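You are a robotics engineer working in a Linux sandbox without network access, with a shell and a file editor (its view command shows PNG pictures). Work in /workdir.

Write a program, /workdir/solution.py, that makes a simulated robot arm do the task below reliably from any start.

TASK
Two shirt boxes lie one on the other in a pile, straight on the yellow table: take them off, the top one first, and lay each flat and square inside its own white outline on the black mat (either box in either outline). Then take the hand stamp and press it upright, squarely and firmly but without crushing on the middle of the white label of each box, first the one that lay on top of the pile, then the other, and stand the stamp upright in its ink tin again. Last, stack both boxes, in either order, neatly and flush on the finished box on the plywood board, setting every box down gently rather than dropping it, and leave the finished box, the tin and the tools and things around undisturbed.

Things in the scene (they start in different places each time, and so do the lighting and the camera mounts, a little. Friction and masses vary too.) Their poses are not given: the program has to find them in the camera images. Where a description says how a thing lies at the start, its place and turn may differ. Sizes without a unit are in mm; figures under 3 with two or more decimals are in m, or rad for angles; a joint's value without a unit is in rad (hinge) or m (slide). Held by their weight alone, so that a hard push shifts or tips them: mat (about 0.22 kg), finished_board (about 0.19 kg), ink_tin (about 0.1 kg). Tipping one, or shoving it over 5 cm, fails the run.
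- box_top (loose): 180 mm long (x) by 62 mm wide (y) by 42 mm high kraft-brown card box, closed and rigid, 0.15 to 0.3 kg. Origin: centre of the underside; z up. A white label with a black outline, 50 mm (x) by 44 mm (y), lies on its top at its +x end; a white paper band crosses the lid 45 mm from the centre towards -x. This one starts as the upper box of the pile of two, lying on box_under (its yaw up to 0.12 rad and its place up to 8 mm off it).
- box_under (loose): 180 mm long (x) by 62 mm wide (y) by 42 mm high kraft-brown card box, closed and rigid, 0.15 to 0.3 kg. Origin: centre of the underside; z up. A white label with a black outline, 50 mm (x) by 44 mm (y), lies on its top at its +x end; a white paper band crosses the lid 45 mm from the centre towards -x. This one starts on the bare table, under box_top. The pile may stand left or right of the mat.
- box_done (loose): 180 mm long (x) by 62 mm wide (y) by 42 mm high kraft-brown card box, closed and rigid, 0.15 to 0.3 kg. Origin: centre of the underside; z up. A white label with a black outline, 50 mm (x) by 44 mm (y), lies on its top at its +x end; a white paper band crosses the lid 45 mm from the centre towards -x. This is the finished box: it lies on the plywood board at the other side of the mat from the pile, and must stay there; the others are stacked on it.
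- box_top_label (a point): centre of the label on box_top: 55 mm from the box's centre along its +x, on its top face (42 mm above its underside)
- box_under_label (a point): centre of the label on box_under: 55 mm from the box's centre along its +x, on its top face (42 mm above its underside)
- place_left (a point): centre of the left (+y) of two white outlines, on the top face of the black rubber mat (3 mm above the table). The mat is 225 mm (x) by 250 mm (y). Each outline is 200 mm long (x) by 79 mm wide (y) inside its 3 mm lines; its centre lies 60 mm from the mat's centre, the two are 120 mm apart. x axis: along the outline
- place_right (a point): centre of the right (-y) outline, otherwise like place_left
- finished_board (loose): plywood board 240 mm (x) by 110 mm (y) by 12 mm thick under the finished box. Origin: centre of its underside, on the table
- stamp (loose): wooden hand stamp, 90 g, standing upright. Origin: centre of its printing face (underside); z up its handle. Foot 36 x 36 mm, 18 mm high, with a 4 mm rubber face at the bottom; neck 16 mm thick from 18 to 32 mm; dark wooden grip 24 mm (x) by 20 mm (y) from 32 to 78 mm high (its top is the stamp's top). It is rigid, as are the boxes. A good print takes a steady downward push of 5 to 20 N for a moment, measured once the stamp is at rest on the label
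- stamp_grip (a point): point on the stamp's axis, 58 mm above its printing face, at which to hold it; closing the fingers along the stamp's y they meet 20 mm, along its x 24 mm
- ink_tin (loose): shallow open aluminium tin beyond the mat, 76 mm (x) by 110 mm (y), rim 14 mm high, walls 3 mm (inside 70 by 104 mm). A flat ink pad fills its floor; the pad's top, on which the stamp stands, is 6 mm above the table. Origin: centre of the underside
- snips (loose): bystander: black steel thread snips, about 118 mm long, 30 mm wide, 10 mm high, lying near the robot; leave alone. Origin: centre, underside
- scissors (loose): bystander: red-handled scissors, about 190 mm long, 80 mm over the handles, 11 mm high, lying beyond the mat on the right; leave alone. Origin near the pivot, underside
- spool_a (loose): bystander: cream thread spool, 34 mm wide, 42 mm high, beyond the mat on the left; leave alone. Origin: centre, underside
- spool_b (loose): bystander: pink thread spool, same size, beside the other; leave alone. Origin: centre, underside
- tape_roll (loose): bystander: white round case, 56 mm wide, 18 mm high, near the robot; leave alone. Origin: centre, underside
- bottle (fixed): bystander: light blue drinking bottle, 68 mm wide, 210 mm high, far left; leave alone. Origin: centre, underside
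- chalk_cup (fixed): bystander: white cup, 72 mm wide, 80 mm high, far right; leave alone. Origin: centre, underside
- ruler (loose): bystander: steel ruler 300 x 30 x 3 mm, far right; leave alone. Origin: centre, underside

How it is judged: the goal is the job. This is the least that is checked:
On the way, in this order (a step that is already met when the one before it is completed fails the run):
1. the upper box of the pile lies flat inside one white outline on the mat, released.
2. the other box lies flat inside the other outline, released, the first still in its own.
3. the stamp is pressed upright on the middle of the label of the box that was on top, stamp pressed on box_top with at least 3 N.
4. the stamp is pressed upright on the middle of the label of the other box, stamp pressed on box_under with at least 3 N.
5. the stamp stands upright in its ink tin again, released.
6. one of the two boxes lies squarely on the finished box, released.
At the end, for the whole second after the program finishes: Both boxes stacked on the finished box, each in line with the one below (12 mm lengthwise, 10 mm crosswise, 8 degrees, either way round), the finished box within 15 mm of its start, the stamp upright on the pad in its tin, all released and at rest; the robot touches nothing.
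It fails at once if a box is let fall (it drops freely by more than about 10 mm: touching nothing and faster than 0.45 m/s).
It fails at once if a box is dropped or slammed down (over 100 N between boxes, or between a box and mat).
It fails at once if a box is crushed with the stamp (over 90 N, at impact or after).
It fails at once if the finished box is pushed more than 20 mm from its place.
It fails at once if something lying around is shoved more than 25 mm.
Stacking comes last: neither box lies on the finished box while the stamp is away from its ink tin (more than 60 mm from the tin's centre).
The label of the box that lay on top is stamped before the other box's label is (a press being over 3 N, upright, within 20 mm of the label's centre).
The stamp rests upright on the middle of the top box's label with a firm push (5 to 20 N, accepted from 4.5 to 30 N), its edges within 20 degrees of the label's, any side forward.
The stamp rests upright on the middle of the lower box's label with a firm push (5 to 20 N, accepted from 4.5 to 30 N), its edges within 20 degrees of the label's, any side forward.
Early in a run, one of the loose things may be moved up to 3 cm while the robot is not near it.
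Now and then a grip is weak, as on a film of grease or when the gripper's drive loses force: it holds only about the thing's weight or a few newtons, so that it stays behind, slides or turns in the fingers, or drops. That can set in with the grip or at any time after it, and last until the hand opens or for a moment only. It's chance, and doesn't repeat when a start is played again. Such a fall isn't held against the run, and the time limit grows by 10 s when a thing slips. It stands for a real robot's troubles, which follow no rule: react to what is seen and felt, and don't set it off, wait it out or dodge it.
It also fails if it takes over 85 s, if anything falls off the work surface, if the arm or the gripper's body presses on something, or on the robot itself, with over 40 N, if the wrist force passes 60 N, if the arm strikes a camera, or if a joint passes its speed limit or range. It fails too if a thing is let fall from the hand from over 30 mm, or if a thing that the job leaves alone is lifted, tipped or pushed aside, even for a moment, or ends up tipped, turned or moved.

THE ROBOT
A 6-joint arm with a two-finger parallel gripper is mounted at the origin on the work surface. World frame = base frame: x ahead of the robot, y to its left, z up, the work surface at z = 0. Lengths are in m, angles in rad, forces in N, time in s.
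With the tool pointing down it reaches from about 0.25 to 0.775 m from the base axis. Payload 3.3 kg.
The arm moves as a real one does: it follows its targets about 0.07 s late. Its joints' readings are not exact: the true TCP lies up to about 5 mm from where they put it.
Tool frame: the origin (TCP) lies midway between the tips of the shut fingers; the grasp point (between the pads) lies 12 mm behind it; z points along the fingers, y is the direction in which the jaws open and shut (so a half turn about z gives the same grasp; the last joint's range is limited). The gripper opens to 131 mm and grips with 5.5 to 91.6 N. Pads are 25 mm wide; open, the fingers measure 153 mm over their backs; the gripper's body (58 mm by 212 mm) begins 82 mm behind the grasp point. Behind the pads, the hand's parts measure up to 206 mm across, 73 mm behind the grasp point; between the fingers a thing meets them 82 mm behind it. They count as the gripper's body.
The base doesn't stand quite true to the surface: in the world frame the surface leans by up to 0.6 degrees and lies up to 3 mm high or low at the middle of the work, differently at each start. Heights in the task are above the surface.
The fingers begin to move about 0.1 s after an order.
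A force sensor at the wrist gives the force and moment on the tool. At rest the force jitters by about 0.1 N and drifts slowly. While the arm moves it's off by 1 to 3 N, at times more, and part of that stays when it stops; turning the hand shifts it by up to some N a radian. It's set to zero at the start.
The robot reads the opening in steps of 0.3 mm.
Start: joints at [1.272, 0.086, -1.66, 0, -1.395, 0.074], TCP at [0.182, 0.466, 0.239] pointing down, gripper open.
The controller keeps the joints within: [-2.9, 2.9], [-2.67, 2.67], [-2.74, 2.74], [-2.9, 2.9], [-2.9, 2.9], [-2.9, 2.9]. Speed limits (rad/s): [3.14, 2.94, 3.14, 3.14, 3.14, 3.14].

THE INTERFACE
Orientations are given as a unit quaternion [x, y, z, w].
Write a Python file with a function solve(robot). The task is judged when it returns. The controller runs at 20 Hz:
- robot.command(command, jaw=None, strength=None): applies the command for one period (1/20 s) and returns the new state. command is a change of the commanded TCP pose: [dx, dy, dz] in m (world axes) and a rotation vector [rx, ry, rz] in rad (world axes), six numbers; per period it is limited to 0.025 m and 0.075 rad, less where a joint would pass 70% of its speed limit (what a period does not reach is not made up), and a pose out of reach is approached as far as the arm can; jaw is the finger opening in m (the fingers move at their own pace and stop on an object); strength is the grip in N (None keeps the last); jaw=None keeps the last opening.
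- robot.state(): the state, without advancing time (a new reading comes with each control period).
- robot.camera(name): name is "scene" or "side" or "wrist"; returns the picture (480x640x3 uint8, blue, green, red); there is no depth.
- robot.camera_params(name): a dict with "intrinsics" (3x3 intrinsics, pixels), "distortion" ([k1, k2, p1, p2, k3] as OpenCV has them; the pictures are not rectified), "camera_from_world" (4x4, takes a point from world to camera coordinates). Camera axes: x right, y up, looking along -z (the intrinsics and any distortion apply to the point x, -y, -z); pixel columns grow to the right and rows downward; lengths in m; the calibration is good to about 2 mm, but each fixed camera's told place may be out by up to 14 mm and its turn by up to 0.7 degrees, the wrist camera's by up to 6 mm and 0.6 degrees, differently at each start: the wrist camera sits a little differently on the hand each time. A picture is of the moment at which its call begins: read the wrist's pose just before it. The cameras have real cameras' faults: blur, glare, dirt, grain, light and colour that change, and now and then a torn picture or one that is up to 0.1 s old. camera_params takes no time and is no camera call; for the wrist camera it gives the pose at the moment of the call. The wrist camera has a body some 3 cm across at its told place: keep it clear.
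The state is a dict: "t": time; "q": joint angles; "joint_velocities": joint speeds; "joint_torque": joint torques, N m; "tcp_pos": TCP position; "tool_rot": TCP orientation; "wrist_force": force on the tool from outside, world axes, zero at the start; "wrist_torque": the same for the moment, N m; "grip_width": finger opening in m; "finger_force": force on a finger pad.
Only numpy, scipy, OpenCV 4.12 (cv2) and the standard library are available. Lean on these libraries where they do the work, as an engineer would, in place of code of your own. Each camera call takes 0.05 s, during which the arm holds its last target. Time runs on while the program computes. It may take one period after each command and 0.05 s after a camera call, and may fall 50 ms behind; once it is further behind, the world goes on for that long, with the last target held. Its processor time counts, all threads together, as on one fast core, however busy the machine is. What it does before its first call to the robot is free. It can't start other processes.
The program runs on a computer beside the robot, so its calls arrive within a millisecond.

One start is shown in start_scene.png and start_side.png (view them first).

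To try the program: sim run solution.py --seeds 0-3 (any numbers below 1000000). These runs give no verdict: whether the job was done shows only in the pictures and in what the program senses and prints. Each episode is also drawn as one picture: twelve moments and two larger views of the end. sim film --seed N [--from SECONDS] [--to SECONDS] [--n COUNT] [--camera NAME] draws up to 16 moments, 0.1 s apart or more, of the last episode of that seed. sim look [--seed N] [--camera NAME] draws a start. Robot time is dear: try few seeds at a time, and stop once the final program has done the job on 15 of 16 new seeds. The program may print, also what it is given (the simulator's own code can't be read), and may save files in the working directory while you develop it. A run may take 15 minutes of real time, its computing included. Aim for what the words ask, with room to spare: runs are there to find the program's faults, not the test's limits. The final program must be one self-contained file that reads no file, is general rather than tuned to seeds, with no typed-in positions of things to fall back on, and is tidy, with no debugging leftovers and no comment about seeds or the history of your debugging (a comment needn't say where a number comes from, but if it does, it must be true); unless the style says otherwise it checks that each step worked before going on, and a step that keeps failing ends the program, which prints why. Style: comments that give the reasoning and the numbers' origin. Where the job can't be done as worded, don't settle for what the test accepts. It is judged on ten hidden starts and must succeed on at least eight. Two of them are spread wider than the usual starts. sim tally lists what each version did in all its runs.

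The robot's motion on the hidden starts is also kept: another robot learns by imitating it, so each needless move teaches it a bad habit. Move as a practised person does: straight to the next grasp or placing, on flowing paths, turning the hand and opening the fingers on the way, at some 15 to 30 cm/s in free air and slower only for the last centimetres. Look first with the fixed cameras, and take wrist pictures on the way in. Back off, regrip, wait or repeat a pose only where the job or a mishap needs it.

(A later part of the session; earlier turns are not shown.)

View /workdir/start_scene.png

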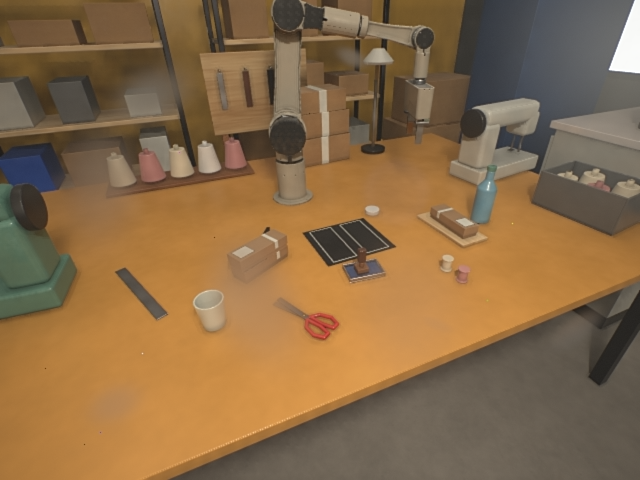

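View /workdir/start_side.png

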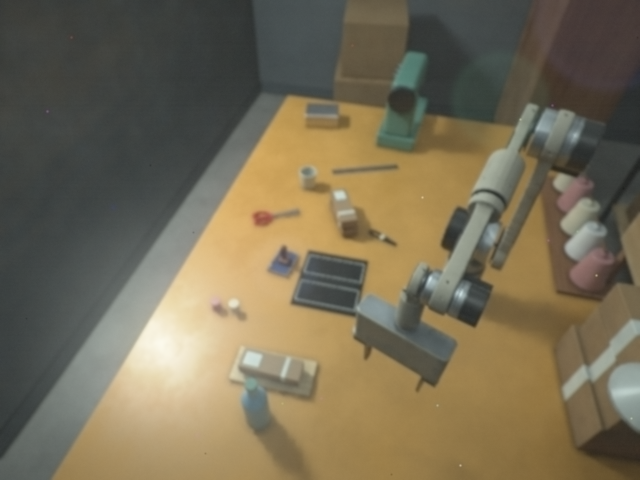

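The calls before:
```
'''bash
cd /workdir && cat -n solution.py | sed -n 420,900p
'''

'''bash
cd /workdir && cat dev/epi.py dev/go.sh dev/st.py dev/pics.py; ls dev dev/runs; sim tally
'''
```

```text
   420	    @property
   421	    def opening(self):
   422	        return self.state["grip_width"]
   423	
   424	    @property
   425	    def load(self):
   426	        return self.state["wrist_force"][2]
   427	
   428	    @property
   429	    def speed(self):
   430	        return np.linalg.norm((self.trail[-1] - self.trail[0])[:3]) / (2 * self.LAG)
   431	
   432	    @property
   433	    def idle(self):
   434	        return not self.route and abs(self.lead - self.sent).max() < 1e-5
   435	
   436	    def halt(self):
   437	        self.route, self.lead = [], self.sent.copy()
   438	        self.trail = deque([self.lead] * len(self.WINDOW), maxlen=len(self.WINDOW))
   439	
   440	    def advance(self, time):
   441	        while self.route and time > 0:
   442	            point, speed = self.route[0]
   443	            gap = point - self.lead
   444	            # The last joint also has to undo the base's turn; it is kept to half its speed limit.
   445	            base_turn = np.arctan2(point[1], point[0]) - np.arctan2(self.lead[1], self.lead[0])
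   446	            needed = max(np.linalg.norm(gap[:3]) / speed, np.linalg.norm(gap[3:]) / TURN_SPEED,
   447	                         abs(gap[3] - base_turn) / 1.6, 1e-9)
   448	            self.lead = self.lead + gap * min(1, time / needed)
   449	            if needed <= time:
   450	                self.route.pop(0)
   451	            time -= needed
   452	        self.trail.append(self.lead)
   453	
   454	    def step(self, extra=0):
   455	        for _ in range(2 + extra + self.owed):
   456	            self.advance(PERIOD / 2)
   457	        self.owed = 0
   458	        # Stay just inside the controller's limits per period, as it doesn't make up what it cuts off.
   459	        gap = self.WINDOW @ np.array(self.trail) - self.sent
   460	        x, y = self.sent[:2]
   461	        last_joint = gap[3] - (x * gap[1] - y * gap[0]) / (x * x + y * y)
   462	        gap /= max(1, np.linalg.norm(gap[:3]) / .024, np.linalg.norm(gap[3:]) / .072, abs(last_joint) / .1)
   463	        turn = frame(*self.sent + gap)[:3, :3] @ frame(*self.sent)[:3, :3].T
   464	        self.sent = self.sent + gap
   465	        self.loads.append(self.load)
   466	        self.state = self.robot.command(np.r_[gap[:3], Rotation.from_matrix(turn).as_rotvec()],
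   467	                                        jaw=self.jaw, strength=GRIP)
   468	        # Moving slowly the arm is within about 2 mm of its target; more means something was cut off.
   469	        self.calm = self.calm + 1 if (abs(gap) < [.001, .001, .001, .002, .002, .002]).all() else 0
   470	        error = coords(self.hand) - self.sent
   471	        if self.calm > 3 and (abs(error) > [.003, .003, .005, .012, .012, .012]).any():
   472	            self.sent, self.calm = self.sent + error, 0
   473	
   474	    def picture(self):
   475	        """A wrist picture. The period it holds the arm is made up half before and half after."""
   476	        before, then = self.hand, self.state["t"]
   477	        self.step(extra=1)
   478	        self.owed = 1
   479	        view = View(self.robot.camera_params("wrist"), self.robot.camera("wrist"), self.hand)
   480	        view.rewind, view.interval = before @ np.linalg.inv(self.hand), self.state["t"] - then
   481	        return view
   482	
   483	
   484	# ---------------------------------------------------------------- the job
   485	
   486	class Job:
   487	    def __init__(self, robot):
   488	        self.robot, self.arm = robot, Arm(robot)
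   489	        self.mount = np.eye(4)   # where the fingers appear in the told wrist camera's frame
   490	        self.held = None         # the thing in the fingers ...
   491	        self.grip = None         # ... its pose in the hand's frame ...
   492	        self.grip_width = 0.     # ... the opening it was gripped at ...
   493	        self.slipped = False     # ... and whether it has moved since
   494	        self.rest = None         # the pose at which it last stood
   495	        self.lift_to = 0.        # height to rise to before travelling
   496	        self.clear_at = 0.       # height above which the fingers are clear of what they let go
   497	        self.table_points = []   # points of the table's surface, measured from straight above
   498	        self.shaken = False      # whether a mishap may have moved things since the last release
   499	
   500	    # -- looking
   501	
   502	    def survey(self):
   503	        """Find everything roughly with the fixed cameras, and true the wrist camera on the fingers."""
   504	        robot, hand = self.robot, self.arm.hand
   505	        fixed = [View(robot.camera_params(name), robot.camera(name)) for name in ("scene", "side")]
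   506	        wrist = View(robot.camera_params("wrist"), robot.camera("wrist"), hand)
   507	
   508	        edges, tries = finger_edges(self.arm.opening), (-.004, 0, .004)  # it may sit 6 mm off
   509	        support, seen = best(fit(wrist, edges, hand @ frame(x, y), [.004, .004, .004, 0, 0, 0], (4, 2))
   510	                             for x in tries for y in tries)
   511	        if support < .4:
   512	            raise Mishap("the wrist camera does not show the fingers")
   513	        self.mount = between(hand, seen)
   514	
   515	        def locate(views, shape, centre, reach, yaws, cell):
   516	            """Search widely in coarse cells, then around the best match in fine ones."""
   517	            _, pose = search(views, shape, np.array(centre), reach, yaws, cell)
   518	            turns = np.array([-.45, 0, .45]) * (yaws[1] - yaws[0]) if len(yaws) > 1 else np.zeros(1)
   519	            return search(views, shape, pose[:3, 3], 3 * cell, coords(pose)[3] + turns, .6 * cell)
   520	
   521	        # The arm works from 0.25 to 0.775 m, so the searches span that. Each fixed camera is then
   522	        # shifted to agree on the mat, which lets the two tell the pile from the lower finished box.
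   523	        mats = [locate([view], MAT, (.5, 0, .003), .24, np.arange(-.5, .51, .125), .008) for view in fixed]
   524	        if min(score for score, _ in mats) < .5:
   525	            raise Mishap("the mat is not to be seen")
   526	        mat = frame(*np.mean([coords(pose) for _, pose in mats], axis=0))
   527	        for view, (_, pose) in zip(fixed, mats):
   528	            view.T = view.T @ frame(*(pose - mat)[:3, 3])
   529	
   530	        def box_beside_mat(side, shape, z):
   531	            return locate(fixed, shape, (.5, mat[1, 3] + side * .37, z), .25, np.arange(20) * np.pi / 10, .01)
   532	
   533	        layouts = [(box_beside_mat(side, ON_PILE, .042), box_beside_mat(-side, ON_BOARD, .012), side)
   534	                   for side in (1, -1)]
   535	        pile, done, self.pile_side = max(layouts, key=lambda layout: layout[0][0] + layout[1][0])
   536	        beyond_mat = apply(mat, np.array([.2, 0, -.003]))
   537	        tin = locate(fixed, TIN, beyond_mat, .16, np.arange(-4, 4) * np.pi / 8, .007)
   538	        if min(pile[0], done[0], tin[0]) < .45:  # true matches score 0.6 to 0.9
   539	            raise Mishap("the pile, the finished box or the ink tin is not to be seen")
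   540	
   541	        self.mat, self.tin = Thing("mat", MAT, mat), Thing("ink tin", TIN, tin[1])
   542	        self.top = Thing("top box", ON_PILE, pile[1])
   543	        self.under = Thing("lower box", ON_TABLE, pile[1] @ frame(z=-.042))
   544	        self.done = Thing("finished box", ON_BOARD, done[1])
   545	        self.stamp = Thing("stamp", IN_TIN, tin[1] @ frame(z=.006), np.pi / 2)
   546	
   547	        # The only bystanders tall enough to be in the way; the bottle's neck is judged from pictures.
   548	        _, bottle = locate(fixed + [self.corrected(wrist)], BOTTLE, (.55, .55, 0), .22, [0], .008)
   549	        _, cup = locate(fixed, CUP, (.55, -.5, 0), .22, [0], .008)
   550	        self.posts = [(*bottle[:2, 3], .034, .17), (*bottle[:2, 3], .018, .21), (*cup[:2, 3], .036, .08)]
   551	
   552	    def corrected(self, view):
   553	        view.T = view.T @ view.hand @ self.mount @ np.linalg.inv(view.hand)
   554	        return view.behind(apply(view.hand, HAND_BODY))
   555	
   556	    def picture(self):
   557	        return self.corrected(self.arm.picture())
   558	
   559	    def unhidden(self, view, thing):
   560	        """The view without what the fingers, their load and the things standing beside `thing` cover."""
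   561	        solids = [apply(view.hand, finger) for finger in fingers(self.arm.opening)]
   562	        if self.held:
   563	            self.held.pose = view.hand @ self.grip
   564	            solids += self.held.solids()
   565	        for other in (self.top, self.under, self.stamp):
   566	            if other not in (thing, self.held) and other.sightings and other.pose[2, 3] > thing.pose[2, 3] - .01:
   567	                solids += other.solids()
   568	        return view.behind(*solids)
   569	
   570	    def share(self, thing):
   571	        """How much of a thing a wrist picture taken now would show."""
   572	        view = self.corrected(View(self.robot.camera_params("wrist"), hand=self.arm.hand))
   573	        return self.unhidden(view, thing).share(thing.shape, thing.pose)
   574	
   575	    def measure(self, thing, view):
   576	        """Support and pose of a thing in a wrist picture."""
   577	        view = self.unhidden(view, thing)
   578	        starts, freedom = [thing.pose], [.01, .01, .006, .1, .1 * thing.tilted, .1 * thing.tilted]
   579	        partial = bool(thing.sightings) and view.share(thing.shape, thing.pose) < .3
   580	        if partial:  # a few edges can confirm a known pose, but not tell its height
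   581	            freedom = [.003, .003, 0, .01, 0, 0]
   582	        elif not thing.tilted:
   583	            # The reach covers the fixed cameras' 2 cm and the 3 cm that a thing may be moved.
   584	            yaws, reach = np.arange(-.1, .11, .1) if thing.sightings else np.arange(-.3, .31, .1), .05
   585	            if thing is self.stamp:  # any way round, anywhere on the pad
   586	                yaws, reach = 2.3 * yaws, .036
   587	            elif thing.shape.edges is BOX_EDGES and not thing.sightings:  # the label may be at either end
   588	                yaws = np.r_[yaws, yaws + np.pi]
   589	            _, pose = search([view], thing.shape, thing.pose[:3, 3], reach, coords(thing.pose)[3] + yaws)
   590	            starts = starts[:len(thing.sightings)] + [pose]
   591	        if thing is self.stamp:  # too small to tell its height by its size
   592	            view, freedom[2] = view.behind(apply(starts[-1], STAMP_PARTS[1][0])), 0
   593	        support, pose = best(fit(view, thing.shape.edges, start, freedom) for start in starts)
   594	        return support * (partial or view.share(thing.shape, pose) > .2), pose
   595	
   596	    def sight(self, thing, view):
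   597	        """Update a thing from a wrist picture; says whether its pose is confirmed, None if it isn't seen."""
   598	        if thing.shape is IN_TIN:
   599	            self.sight(self.tin, view)
   600	            if not thing.sightings:
   601	                thing.pose = self.tin.pose @ frame(z=.006)
   602	            thing.pose[2, 3] = self.tin.pose[2, 3] + .006
   603	        support, pose = self.measure(thing, view)
   604	        if support < .45:
   605	            return None
   606	        drift = coords(view.rewind @ pose) - coords(pose)
   607	        drift[3] = wrap(drift[3])
   608	        offset = (pose - view.hand)[:3, 3]
   609	        return thing.note(pose, drift / view.interval, np.linalg.norm(offset[:2]) + .3 * abs(offset[2]))
   610	
   611	    def table_height(self, x, y):
   612	        """The table's height from a plane through the points measured so far."""
   613	        points = np.array(self.table_points or [(x, y, 0.)])
   614	        rows = np.c_[np.ones(len(points)), points[:, :2] - [x, y]]
   615	        # Points are good to 1 mm and the slope is within 0.01, which gives the slopes' weight of 0.1.
   616	        return np.linalg.lstsq(np.vstack([rows, .1 * np.eye(3)[1:]]), np.r_[points[:, 2], 0, 0], rcond=None)[0][0]
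   617	
   618	    def check_grip(self, view):
   619	        """See whether the load has moved in the fingers; between flat pads it can only slide and pitch."""
   620	        pivot = frame(z=.012 if self.held is self.stamp else .02)  # the middle of the pads' contact
   621	        load = between(pivot, self.grip)
   622	        edges = FOOT_FRONT if self.held is self.stamp else HELD_BOX_EDGES
   623	        edges = np.hstack([apply(load, edges[:, :3]), edges[:, 3:6] @ load[:3, :3].T, edges[:, 6:]])
   624	        pivot = view.hand @ pivot
   625	        if self.held is self.stamp:  # only its pitch shows; a slide is felt as an early contact
   626	            unmoved, _ = fit(view, edges, pivot, [0, 0, 0, 0, .03, 0], (3, 2))
   627	            support, pose = fit(view, edges, pivot, [0, 0, 0, 0, .2, 0], (16, 4, 2))
   628	        else:
   629	            unmoved, _ = fit(view, edges, pivot, [.0005, .0005, 0, 0, 0, 0], (2, 2))
   630	            if unmoved > .5:
   631	                return
   632	            support, pose = best(fit(view, edges, pivot @ frame(z=-slide, pitch=pitch),
   633	                                     [.004, 0, .01, 0, .1, 0], (6, 3, 2))
   634	                                 for slide in (0, .01, .02) for pitch in (-.3, -.15, 0, .15, .3))
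   635	        _, _, slide, _, pitch, _ = coords(between(pivot, pose))
   636	        if support > max(.6, unmoved + .3) and (abs(slide) > .002 or abs(pitch) > .05):
   637	            self.grip, self.slipped = between(view.hand, pose @ load), True
   638	
   639	    def find(self, thing):
   640	        """Look from above for a thing that fell or isn't where it was thought to be."""
   641	        arm = self.arm
   642	        x, y = thing.pose[:2, 3]
   643	        yaw = np.clip(arm.lead[3], -1, 1)
   644	        if self.held:  # look past the load
   645	            x, y = x - .13 * np.cos(yaw), y - .13 * np.sin(yaw)
   646	        spot = np.array([x - .02 * np.cos(yaw), y - .02 * np.sin(yaw), .19, yaw, 0, 0])
   647	        arm.route = self.route_over(spot, 0.) + [(spot, SINK_SPEED)]
   648	        while not arm.idle:
   649	            self.step()
   650	        view = self.picture()
   651	        thing.sightings.clear()
   652	        thing.tilted = False
   653	        if thing is self.stamp:
   654	            support, pose = self.find_stamp(view)
   655	        elif thing in (self.top, self.under):
   656	            support, pose = self.find_box(thing, view)
   657	        else:
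   658	            support, pose = self.measure(thing, view)
   659	        if support < .45:
   660	            raise Mishap(f"the {thing.name} is not to be seen the right way up", thing)
   661	        thing.put(pose)
   662	
   663	    def find_box(self, box, view):
   664	        """A fallen box may lie on the table or the mat, on other boxes, or aslant with one end on them."""
< truncated lines 246-247 >
...2, 3]), [(0., box.pose)]
   667	        box.shape = BOX
   668	        for z in table + np.array([.002, .025, .048, .096]):
   669	            box.pose[2, 3] = z
   670	            clear = self.unhidden(view, box)
   671	            if z < self.done.pose[2, 3] + .005:
   672	                clear = clear.behind(self.done.solids()[1])
   673	            _, pose = search([clear], BOX, box.pose[:3, 3], .13, np.arange(36) * np.pi / 18, .007)
   674	            for pitch, roll in ((0, 0), (-.25, 0), (.25, 0), (0, -.3), (0, .3)):
   675	                start = pose @ frame(z=.042, pitch=pitch, roll=roll) @ frame(z=-.042)
   676	                support, fitted = fit(clear, BOX_EDGES, start, [.01, .01, .02, .1, .1, .1], (8, 6, 3, 2))
   677	                if all(np.linalg.norm((fitted - other.pose)[:3, 3]) > .025 for other in others):
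   678	                    found.append((support * (clear.share(BOX, fitted) > .4), fitted))
   679	        support, pose = best(found)
   680	        # Tilt shows only faintly from above, so a level pose is preferred if it fits about as well.
   681	        level = fit(view, BOX_EDGES, frame(*coords(pose)[:4]), [.01, .01, .01, .1, 0, 0])
   682	        box.tilted = support > .45 and level[0] < support - .15
   683	        return (support, pose) if box.tilted or support < .45 else level
   684	
   685	    def find_stamp(self, view):
   686	        """The stamp may stand in its tin, on a box, or on the mat or the table."""
   687	        stamp, found = self.stamp, []
   688	        x, y = stamp.pose[:2, 3]
   689	        table = self.table_height(x, y)
   690	        for shape, centre, reach in ((IN_TIN, self.tin.pose[:3, 3] + [0, 0, .006], .036),
   691	                                     (STAMP, np.array([x, y, table + .045]), .06),
   692	                                     (STAMP, np.array([x, y, table + .002]), .09)):
   693	            score, pose = search([view], shape, centre, reach, np.arange(8) * np.pi / 16)
   694	            clear = view.behind(apply(pose, STAMP_PARTS[1][0]))
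   695	            support, pose = fit(clear, shape.edges, pose, [.005, .005, 0, .2, 0, 0], (4, 3, 2))
   696	            on_box = any((abs(between(box.pose, pose)[:2, 3]) < [.09, .031]).all() for box in (self.top, self.under))
   697	            if on_box == (centre[2] > table + .02):
   698	                found.append((support * (score > .3), pose, shape))
   699	        support, pose, stamp.shape = best(found + [(0., stamp.pose, STAMP)])
   700	        return support, pose
   701	
   702	    # -- moving
   703	
   704	    def obstacles(self, *ignored):
   705	        """Everything known to stand on the table, as upright posts: x, y, radius, top."""
   706	        posts = list(self.posts)
   707	        for box in (self.top, self.under, self.done):
   708	            if box not in ignored:
   709	                posts += [(x, y, 0, z) for x, y, z in apply(box.pose, LID)]
   710	        if self.stamp not in ignored:  # its foot's half diagonal; more while only the tin has been seen
   711	            x, y, z = self.stamp.pose[:3, 3]
   712	            posts.append((x, y, .026 if self.stamp.sightings else .04, z + .078))
   713	        return np.array(posts)
   714	
   715	    def route_over(self, goal, height, via=None):
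   716	        """The lowest arch from the lead point to at least `height` above the goal, or as far as `via`."""
   717	        arm = self.arm
   718	        path = np.linspace(arm.lead, goal, 25)
   719	        if via is not None:
   720	            path = np.vstack([np.linspace(arm.lead, via, 17), np.linspace(via, goal, 9)[1:]])
   721	        parts = [block(.025, max(arm.jaw, arm.opening) + .022, 0, .085), HAND_BULK]
   722	        if self.held:
   723	            parts.append(apply(self.grip, self.held.shape.parts[0][0]))
   724	        posts, z = self.obstacles(self.held), np.zeros(len(path))
   725	        for part in parts:
   726	            # Go over what comes within 2 cm, unless the move has to start or end that near it anyway.
   727	            gap = gaps(path, part, posts)
   728	            close = gap < np.clip(gap[[0, -1]].min(0) - .005, .008, .02)
   729	            z = np.maximum(z, np.where(close, posts[:, 3], CLUTTER).max(1) + CLEARANCE - part[:, 2].min())
   730	        z[0], z[-1] = max(z[0], arm.lead[2], self.lift_to), max(z[-1], goal[2] + height)
   731	        corners = [0]  # of a string drawn taut over these heights
   732	        while corners[-1] < len(z) - 1:
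   733	            i = corners[-1]
   734	            corners.append(i + 1 + np.argmax((z[i + 1:] - z[i]) / np.arange(1, len(z) - i)))
   735	        path[:, 2] = np.interp(range(len(z)), corners, z[corners])
   736	        return [(path[0], LIFT_SPEED)] + [(point, TRAVEL_SPEED) for point in path[1:None if via is None else 17]]
   737	
   738	    def viewpoint(self, goal):
   739	        """A point 11 cm short of the goal from which neither a held box nor the hand hides it."""
   740	        gap = (goal - self.arm.lead)[:2]
   741	        bearing = goal[3] + np.clip(wrap(np.arctan2(gap[1], gap[0]) - goal[3]), -1.45, 1.45)
   742	        return goal - .11 * np.array([np.cos(bearing), np.sin(bearing), 0, 0, 0, 0])
   743	
   744	    def step(self):
   745	        """One period, in which a lost load is noticed by the fingers closing."""
   746	        arm = self.arm
   747	        arm.step()
   748	        if max(point[2] for point in arm.trail) > self.lift_to - .006:
   749	            self.lift_to = 0.
   750	        if self.held and arm.opening < self.grip_width - .008:
   751	            thing, self.held = self.held, None
   752	            arm.route, arm.jaw = [], self.grip_width + JAW_ROOM
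   753	            thing.sightings.clear()
   754	            if np.linalg.norm((arm.hand @ self.grip - self.rest)[:2, 3]) < .012:
   755	                thing.pose = self.rest
   756	                raise Mishap(f"the {thing.name} stayed behind")
   757	            thing.pose = frame(*coords(arm.hand @ self.grip)[:4])
   758	            raise Mishap(f"the {thing.name} fell from the fingers", thing)
   759	
   760	    def approach(self, target, goal_of, height, margin=None):
   761	        """Travel to `height` above goal_of() and sink to it, correcting it from pictures of the target.
   762	
   763	        The hand sinks only once two sightings agree. Given a `margin`, it creeps from that far above
   764	        the goal to 8 mm below it. Returns the force from before a contact, or None if there was none.
   765	        """
   766	        arm = self.arm
   767	        stacking = self.held not in (None, self.stamp) and target is not self.mat
   768	        # A held box hides the stack from above: unless it has just been measured, look from beside it.
   769	        sure = stacking and target is not self.done and not self.shaken
   770	        via = self.viewpoint(coords(goal_of())) if stacking and not sure else None
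   771	        misses, looked_at, had_last_look = 0, -1., False
   772	
   773	        def plan(old):
   774	            goal = coords(goal_of())
   775	            above = old is not None and np.allclose(arm.lead[:2], old[:2]) and not self.lift_to
   776	            if above and np.linalg.norm((goal - old)[:2]) < .008:
   777	                arm.lead, arm.route = np.r_[goal[:2], arm.lead[2], goal[3:]], []
   778	            else:
   779	                arm.route = self.route_over(goal, height, None if sure else via)
   780	            if sure and margin is None:
   781	                arm.route.append((goal, SINK_SPEED))
   782	            elif sure:
   783	                slow = goal + [0, 0, margin + CREEP_SPEED * arm.LAG, 0, 0, 0]
   784	                if arm.route or arm.lead[2] > slow[2]:
   785	                    arm.route.append((slow, SINK_SPEED))
   786	                arm.route.append((goal - [0, 0, .008, 0, 0, 0], CREEP_SPEED))
   787	            return goal
   788	
   789	        goal = plan(None)
   790	        while True:
   791	            if not self.held and arm.hand[2, 3] > self.clear_at:
   792	                arm.jaw = (.026 if target is self.stamp else .062) + JAW_ROOM
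   793	            self.step()
   794	            offset = arm.hand[:3, 3] - goal[:3]
   795	            distance = np.linalg.norm(offset[:2])
   796	            if sure and distance < .015 and arm.trail[-1][2] <= arm.trail[0][2]:
   797	                # The sensor wanders by up to 1.5 N while creeping and by several N while travelling.
   798	                rest, creeping = np.median(arm.loads), margin and arm.speed < .015 and offset[2] < .012
   799	                if arm.load - rest > (2.5 if creeping else 8):
   800	                    arm.halt()
   801	                    return rest
   802	                # The fingers take 0.25 s to reach a thing, time enough for the last 4 mm.
   803	                if arm.idle or margin is None and not arm.route and np.linalg.norm(offset) < .004:
   804	                    return None
   805	
   806	            # Pictures: from 20 cm out until two agree, then one from above, where blur and age harm least.
   807	            since, last_look = arm.state["t"] - looked_at, distance < .012 and not had_last_look
   808	            if distance > .2 or since < .14 or self.lift_to and not stacking:
   809	                continue
   810	            wanted = not sure or last_look or stacking and since > .29
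   811	            visible = wanted and self.share(target) > (.12 if distance < .03 and target.sightings else .27)
   812	            if visible or last_look and self.held or not sure and arm.idle:
   813	                view = self.picture()
   814	                had_last_look |= last_look
   815	                if self.held and (self.held is not self.stamp or last_look and target is not self.tin):
   816	                    self.check_grip(view)
   817	                confirmed = self.sight(target, view) if visible else None
   818	                looked_at = arm.state["t"]
   819	                if sure and confirmed is False and not stacking:
   820	                    sure = False
   821	                    if np.allclose(arm.lead[:2], goal[:2]):  # already sinking
   822	                        arm.halt()
   823	                sure = sure or bool(confirmed)
   824	                misses += not sure and arm.idle
   825	                if misses > 3:
   826	                    raise Mishap(f"the {target.name} is not where it was last seen", target)
   827	                goal = plan(goal)
   828	
   829	    # -- handling
   830	
   831	    def grasp_pose(self, thing, heading):
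   832	        if thing is self.stamp:  # the grasp point, 12 mm behind the tips, on the stamp's at 58 mm
   833	            return facing(thing.pose, heading, np.pi / 2) @ frame(z=.046)
   834	        # The tips stay 13 mm above the box's underside. It is held at its middle unless the hand
   835	        # or a finger would come within 12 mm of something there.
   836	        pose = facing(thing.pose, heading, np.pi) @ frame(z=.013)
   837	        options = np.array([coords(pose @ frame(x)) for x in sorted(np.linspace(-.06, .06, 13), key=abs)])
   838	        posts, room = self.obstacles(thing), .012
   839	        for part in [HAND_BULK] + fingers(.062 + JAW_ROOM):
   840	            tall = posts[posts[:, 3] > pose[2, 3] + part[:, 2].min() - .005]
   841	            room = np.minimum(room, gaps(options, part, tall).min(1, initial=1))
   842	        return frame(*options[room.argmax()])
   843	
   844	    def heading(self, thing):
   845	        """The hand's yaw for a grasp: near the mat's, which keeps the camera ahead and turns short."""
   846	        mat_yaw = coords(self.mat.pose)[3]
   847	        if thing is self.stamp:
   848	            return coords(facing(thing.pose, mat_yaw, np.pi / 2))[3]
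   849	        return coords(facing(thing.pose, mat_yaw + np.arctan2(thing.pose[1, 3], thing.pose[0, 3]) / 3, np.pi))[3]
   850	
   851	    def pick(self, thing):
   852	        if self.held is thing:
   853	            return
   854	        arm, heading = self.arm, self.heading(thing)
   855	        # From 75 mm up the camera sees both the label and the band of a box below.
   856	        height = .06 if thing is self.stamp else .075
   857	        if self.approach(thing, lambda: self.grasp_pose(thing, heading), height) is not None:
   858	            raise Mishap(f"the fingers met something on the way down to the {thing.name}", thing)
   859	
   860	        wide, arm.jaw = arm.jaw, 0.
   861	        for _ in range(20):
   862	            opening = arm.opening
   863	            arm.step()
   864	            if arm.state["finger_force"] > 2 and opening - arm.opening < .0005:
   865	                break
   866	        low, high = (.017, .027) if thing is self.stamp else (.058, .066)
   867	        if not low < arm.opening < high:
   868	            arm.jaw = wide
   869	            raise Mishap(f"the fingers closed to {arm.opening * 1000:.0f} mm on the {thing.name}", thing)
   870	
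   871	        # The pads have centred and squared the thing; a box is near enough to measure the rest.
   872	        view = self.picture()
   873	        if thing is self.stamp:
   874	            thing.pose = facing(thing.pose, heading, np.pi / 2)
   875	        x, _, z, yaw, pitch, _ = coords(between(view.hand, thing.pose))
   876	        self.grip = frame(x, 0, z, np.pi * round(yaw / np.pi), pitch)
   877	        if thing is not self.stamp:
   878	            support, pose = fit(view, HELD_BOX_EDGES, view.hand @ self.grip, [.003, .002, .003, .01, 0, 0])
   879	            if support > .35:
   880	                self.grip = between(view.hand, pose)
   881	        self.rest = view.hand @ self.grip
   882	        if thing.shape is ON_PILE:
   883	            self.under.pose, thing.shape = self.rest @ frame(z=-.042), BOX
   884	        for shape, height in ((ON_TABLE, 0.), (IN_TIN, .006)):
   885	            if thing.shape is shape:
   886	                self.table_points.append(self.rest[:3, 3] - [0, 0, height])
   887	        self.held, self.grip_width, self.slipped = thing, arm.opening, False
   888	        self.lift_to = view.hand[2, 3] + LIFT
   889	
   890	    def touch_down(self, target, offset):
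   891	        """Bring the load down onto `offset` from the target; returns the force from before the contact."""
   892	        period = np.pi / 2 if self.held is self.stamp else np.pi
   893	        heading = coords(self.mat.pose)[3] + coords(self.grip)[3]
   894	
   895	        def goal():
   896	            place = target.pose @ offset
   897	            if target is self.done:  # seen only from aside, where its height errs by up to 5 mm
   898	                place[2, 3] = (place[2, 3] + 2 * (self.table_height(*place[:2, 3]) + .054)) / 3
   899	            return facing(place, heading, period) @ np.linalg.inv(self.grip)
   900
```

```text

# ======== dev logging
import pickle, time, os, traceback
np.set_printoptions(precision=1, suppress=True, linewidth=200)
_L = dict(states=[], pics=[], ev=[])
_R = [None]
def _show(T): c = coords(T); return np.r_[c[:3]*1000, np.degrees(c[3:])]
def _log(*a): _L['ev'].append('%.2f ' % _R[0].state()['t'] + ' '.join(('%.2f' % x if isinstance(x, (float, np.floating)) else str(x)) for x in a))
class _Rob:
    def __init__(s, r): s.r = r
    def state(s): return s.r.state()
    def camera_params(s, n): return s.r.camera_params(n)
    def camera(s, n):
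        st, p = s.r.state(), s.r.camera_params(n); im = s.r.camera(n); _L['pics'].append((n, st, p, im)); _log('PIC', len(_L['pics'])-1, n); return im
    def command(s, c, jaw=None, strength=None):
        st = s.r.command(c, jaw=jaw, strength=strength); _L['states'].append((np.array(c), jaw, st)); return st
_fit, _search = fit, search
_last = {}
def fit(*a, **k):
    r = _fit(*a, **k); _last['fit'] = r; return r
def search(*a, **k):
    r = _search(*a, **k); _last['search'] = r; return r
def _hook(name, post=None, pre=None):
    f = getattr(Job, name, None)
    if f is None: return
    def g(self, *a, **k):
        if pre: pre(self, *a)
        try: r = f(self, *a, **k)
        except Mishap as e:
            _log('MISHAP in', name, e); raise
        if post: post(self, r, *a)
        return r
    setattr(Job, name, g)
_hook('survey', lambda s, r: _log('survey', *[f'\n    {t.name} {_show(t.pose)[:4]}' for t in (s.mat, s.top, s.done, s.tin)], '\n', np.array(s.posts)*1000, _show(s.mount)))
_hook('sight', lambda s, r, t, v: _log('  sight', t.name, r, 'score', _last['search'][0], 'sup', _last['m'][0], _show(_last['m'][1]), '->', _show(t.pose)[:4], 'hand', _show(v.hand)[:4], 'v', -(v.rewind@v.hand-v.hand)[:3,3]/v.interval*1000))
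_hook('check_grip', lambda s, r, v: _log('  grip sup', _last['fit'][0], 'SLIPPED' if s.slipped else '', _show(s.grip)))
_hook('pick', lambda s, r, t: _log('CLOSED', t.name, 'ff', s.arm.state['finger_force'], s.arm.opening*1000, 'sup', _last['fit'][0], _show(s.grip), 'expected', _show(between(s.arm.hand, t.pose))))
_hook('touch_down', lambda s, r, t, o, *a: _log('TOUCH', s.held.name, 'on', t.name, None if r is None else s.arm.load - r, 'rel', _show(between(t.pose @ o, s.arm.hand @ s.grip))[:3], *(['plane err', 1000*((s.arm.hand @ s.grip)[2,3]-s.table_height(*t.pose[:2,3])-.054)] if t is s.done else [])))
_ap = Job.approach
def _ap2(s, *a):
    r = _last['rest'] = _ap(s, *a); return r
Job.approach = _ap2
_hook('lay', lambda s, r, b, t, o: _log('LAID', b.name, 'sup', _last['fit'][0], _show(between(t.pose @ o, b.pose))[:4]))
_hook('press', lambda s, r, b: _log('PRESSED', b.name, s.arm.load-_last['rest']))
_hook('find', lambda s, r, t, *a: _log('FOUND', t.name, _show(t.pose)))
_L['snap'] = []
def _snap(s, t, v):
    names = {id(v): k for k, v in globals().items() if isinstance(v, Shape)}
    _L['snap'].append(dict(pic=len(_L['pics'])-1, who=[k for k in ('mat','tin','top','under','done','stamp') if getattr(s,k) is t][0],
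        things={k: (getattr(s,k).pose.copy(), names[id(getattr(s,k).shape)], len(getattr(s,k).sightings), getattr(s,k).tilted) for k in ('mat','tin','top','under','done','stamp')},
        held=[k for k in ('top','under','stamp') if getattr(s,k) is s.held], grip=s.grip, mount=s.mount, hand=v.hand, rewind=v.rewind, interval=v.interval))
_hook('measure', lambda s, r, t, v: (_last.__setitem__('m', r), _L['snap'][-1].update(result=r)), _snap)
_solve = solve
def solve(robot):
    _R[0] = robot
    try: _solve(_Rob(robot))
    except Exception: print(traceback.format_exc())
    finally:
        fn = '/workdir/dev/runs/%d' % (time.time_ns() % 10**13)
        pickle.dump(_L, open(fn + '.pkl', 'wb')); open(fn + '.txt', 'w').write('\n'.join(_L['ev']) + '\n')
        print('\n'.join(e for e in _L['ev'] if any(k in e for k in ('SLIPPED', 'TOUCH', 'LAID', 'FOUND', 'PRESSED'))))
        print('LOG', fn)
#!/bin/bash
cd /workdir; mkdir -p dev/runs; cat solution.py dev/epi.py $2 > dev/logged.py
sim run dev/logged.py --seeds $1 > dev/out.txt 2>&1
python3 - <<'P'
import re,os
s=None
for l in open('/workdir/dev/out.txt'):
    m=re.match(r'seed (\d+):',l)
    if m: s=m[1]
    m=re.search(r'LOG (\S+)',l)
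    if m:
        for e in('.pkl','.txt'): os.replace(m[1]+e,f'/workdir/dev/runs/r{s}{e}')
    else: print(l,end='')
P
import sys,pickle,numpy as np
np.set_printoptions(precision=1,suppress=True,linewidth=200)
L=pickle.load(open(f'/workdir/dev/runs/r{sys.argv[1]}.pkl','rb'))['states']
for c,j,s in L:
    if float(sys.argv[2])<=s['t']<=float(sys.argv[3]): print('%.2f'%s['t'],'cmd',c[:3]*1000,'%.1f'%np.degrees(c[5]),'tcp',s['tcp_pos']*1000,'F',s['wrist_force'],'M %.2f %.2f'%tuple(s['wrist_torque'][:2]),'jaw',j and round(j*1000),'w %.1f ff %.1f'%(s['grip_width']*1000,s['finger_force']))
import sys,pickle,cv2,numpy as np
P=pickle.load(open(f'/workdir/dev/runs/r{sys.argv[1]}.pkl','rb'))['pics']
ims=[]
for k in sys.argv[2:]:
    n,s,p,im=P[int(k)]; im=im.copy()
    im=im[:340] if n=='wrist' else im[100:440].copy()
    cv2.putText(im,f"{k} t{s['t']:.2f}",(5,20),0,.6,(255,255,255),2); ims.append(im)
while len(ims)%3: ims.append(ims[0]*0)
cv2.imwrite('/workdir/dev/a.png',np.vstack([np.hstack(ims[k:k+3]) for k in range(0,len(ims),3)]))
dev:
a.png
b.png
c.png
c0.py
collect.pkl
collect.py
epi.py
go.sh
l.txt
log0
logged.py
o_scene.png
o_side.png
o_wrist.png
out.txt
pics.py
probe.py
runs
s0.pkl
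s1.pkl
s10.pkl
s11.pkl
s2.pkl
s3.pkl
s4.pkl
s5.pkl
s6.pkl
s7.pkl
s8.pkl
s9.pkl
st.py
t1.py
t2.py
t3.py
t4.py
t5.py
t6.py
t7.py
v0.py
v1.py
v2.py
v3.py
vis.py

dev/runs:
r0.pkl
r0.txt
r1.pkl
r1.txt
r2.pkl
r2.txt
r3.pkl
r3.txt
r4.pkl
r4.txt
r5.pkl
r5.txt
version 1, dev/probe.py: 1 runs, on seeds 0; peak wrist force 0 N, highest fall 0 mm, largest shift of a thing to be left alone 0 mm
version 2, dev/probe.py: 11 runs, on seeds 1-11; peak wrist force 0 N, highest fall 0 mm, largest shift of a thing to be left alone 0 mm
version 3, dev/collect.py: 1 runs, on seeds 0; peak wrist force 39 N, highest fall 0 mm, largest shift of a thing to be left alone 0 mm
version 4, dev/logged.py: 1 runs, on seeds 0; peak wrist force 21 N, highest fall 0 mm, largest shift of a thing to be left alone 0 mm
version 5, dev/logged.py: 2 runs, on seeds 0-1; peak wrist force 19 N, highest fall 46 mm, largest shift of a thing to be left alone 0 mm
version 6, dev/logged.py: 4 runs, on seeds 0-3; peak wrist force 76 N, highest fall 13 mm, largest shift of a thing to be left alone 0 mm
version 7, dev/logged.py: 4 runs, on seeds 0-3; peak wrist force 16 N, highest fall 0 mm, largest shift of a thing to be left alone 0 mm
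version 8, dev/logged.py: 4 runs, on seeds 2-5; peak wrist force 20 N, highest fall 1 mm, largest shift of a thing to be left alone 0 mm
The program as it stands hasn't run.
```

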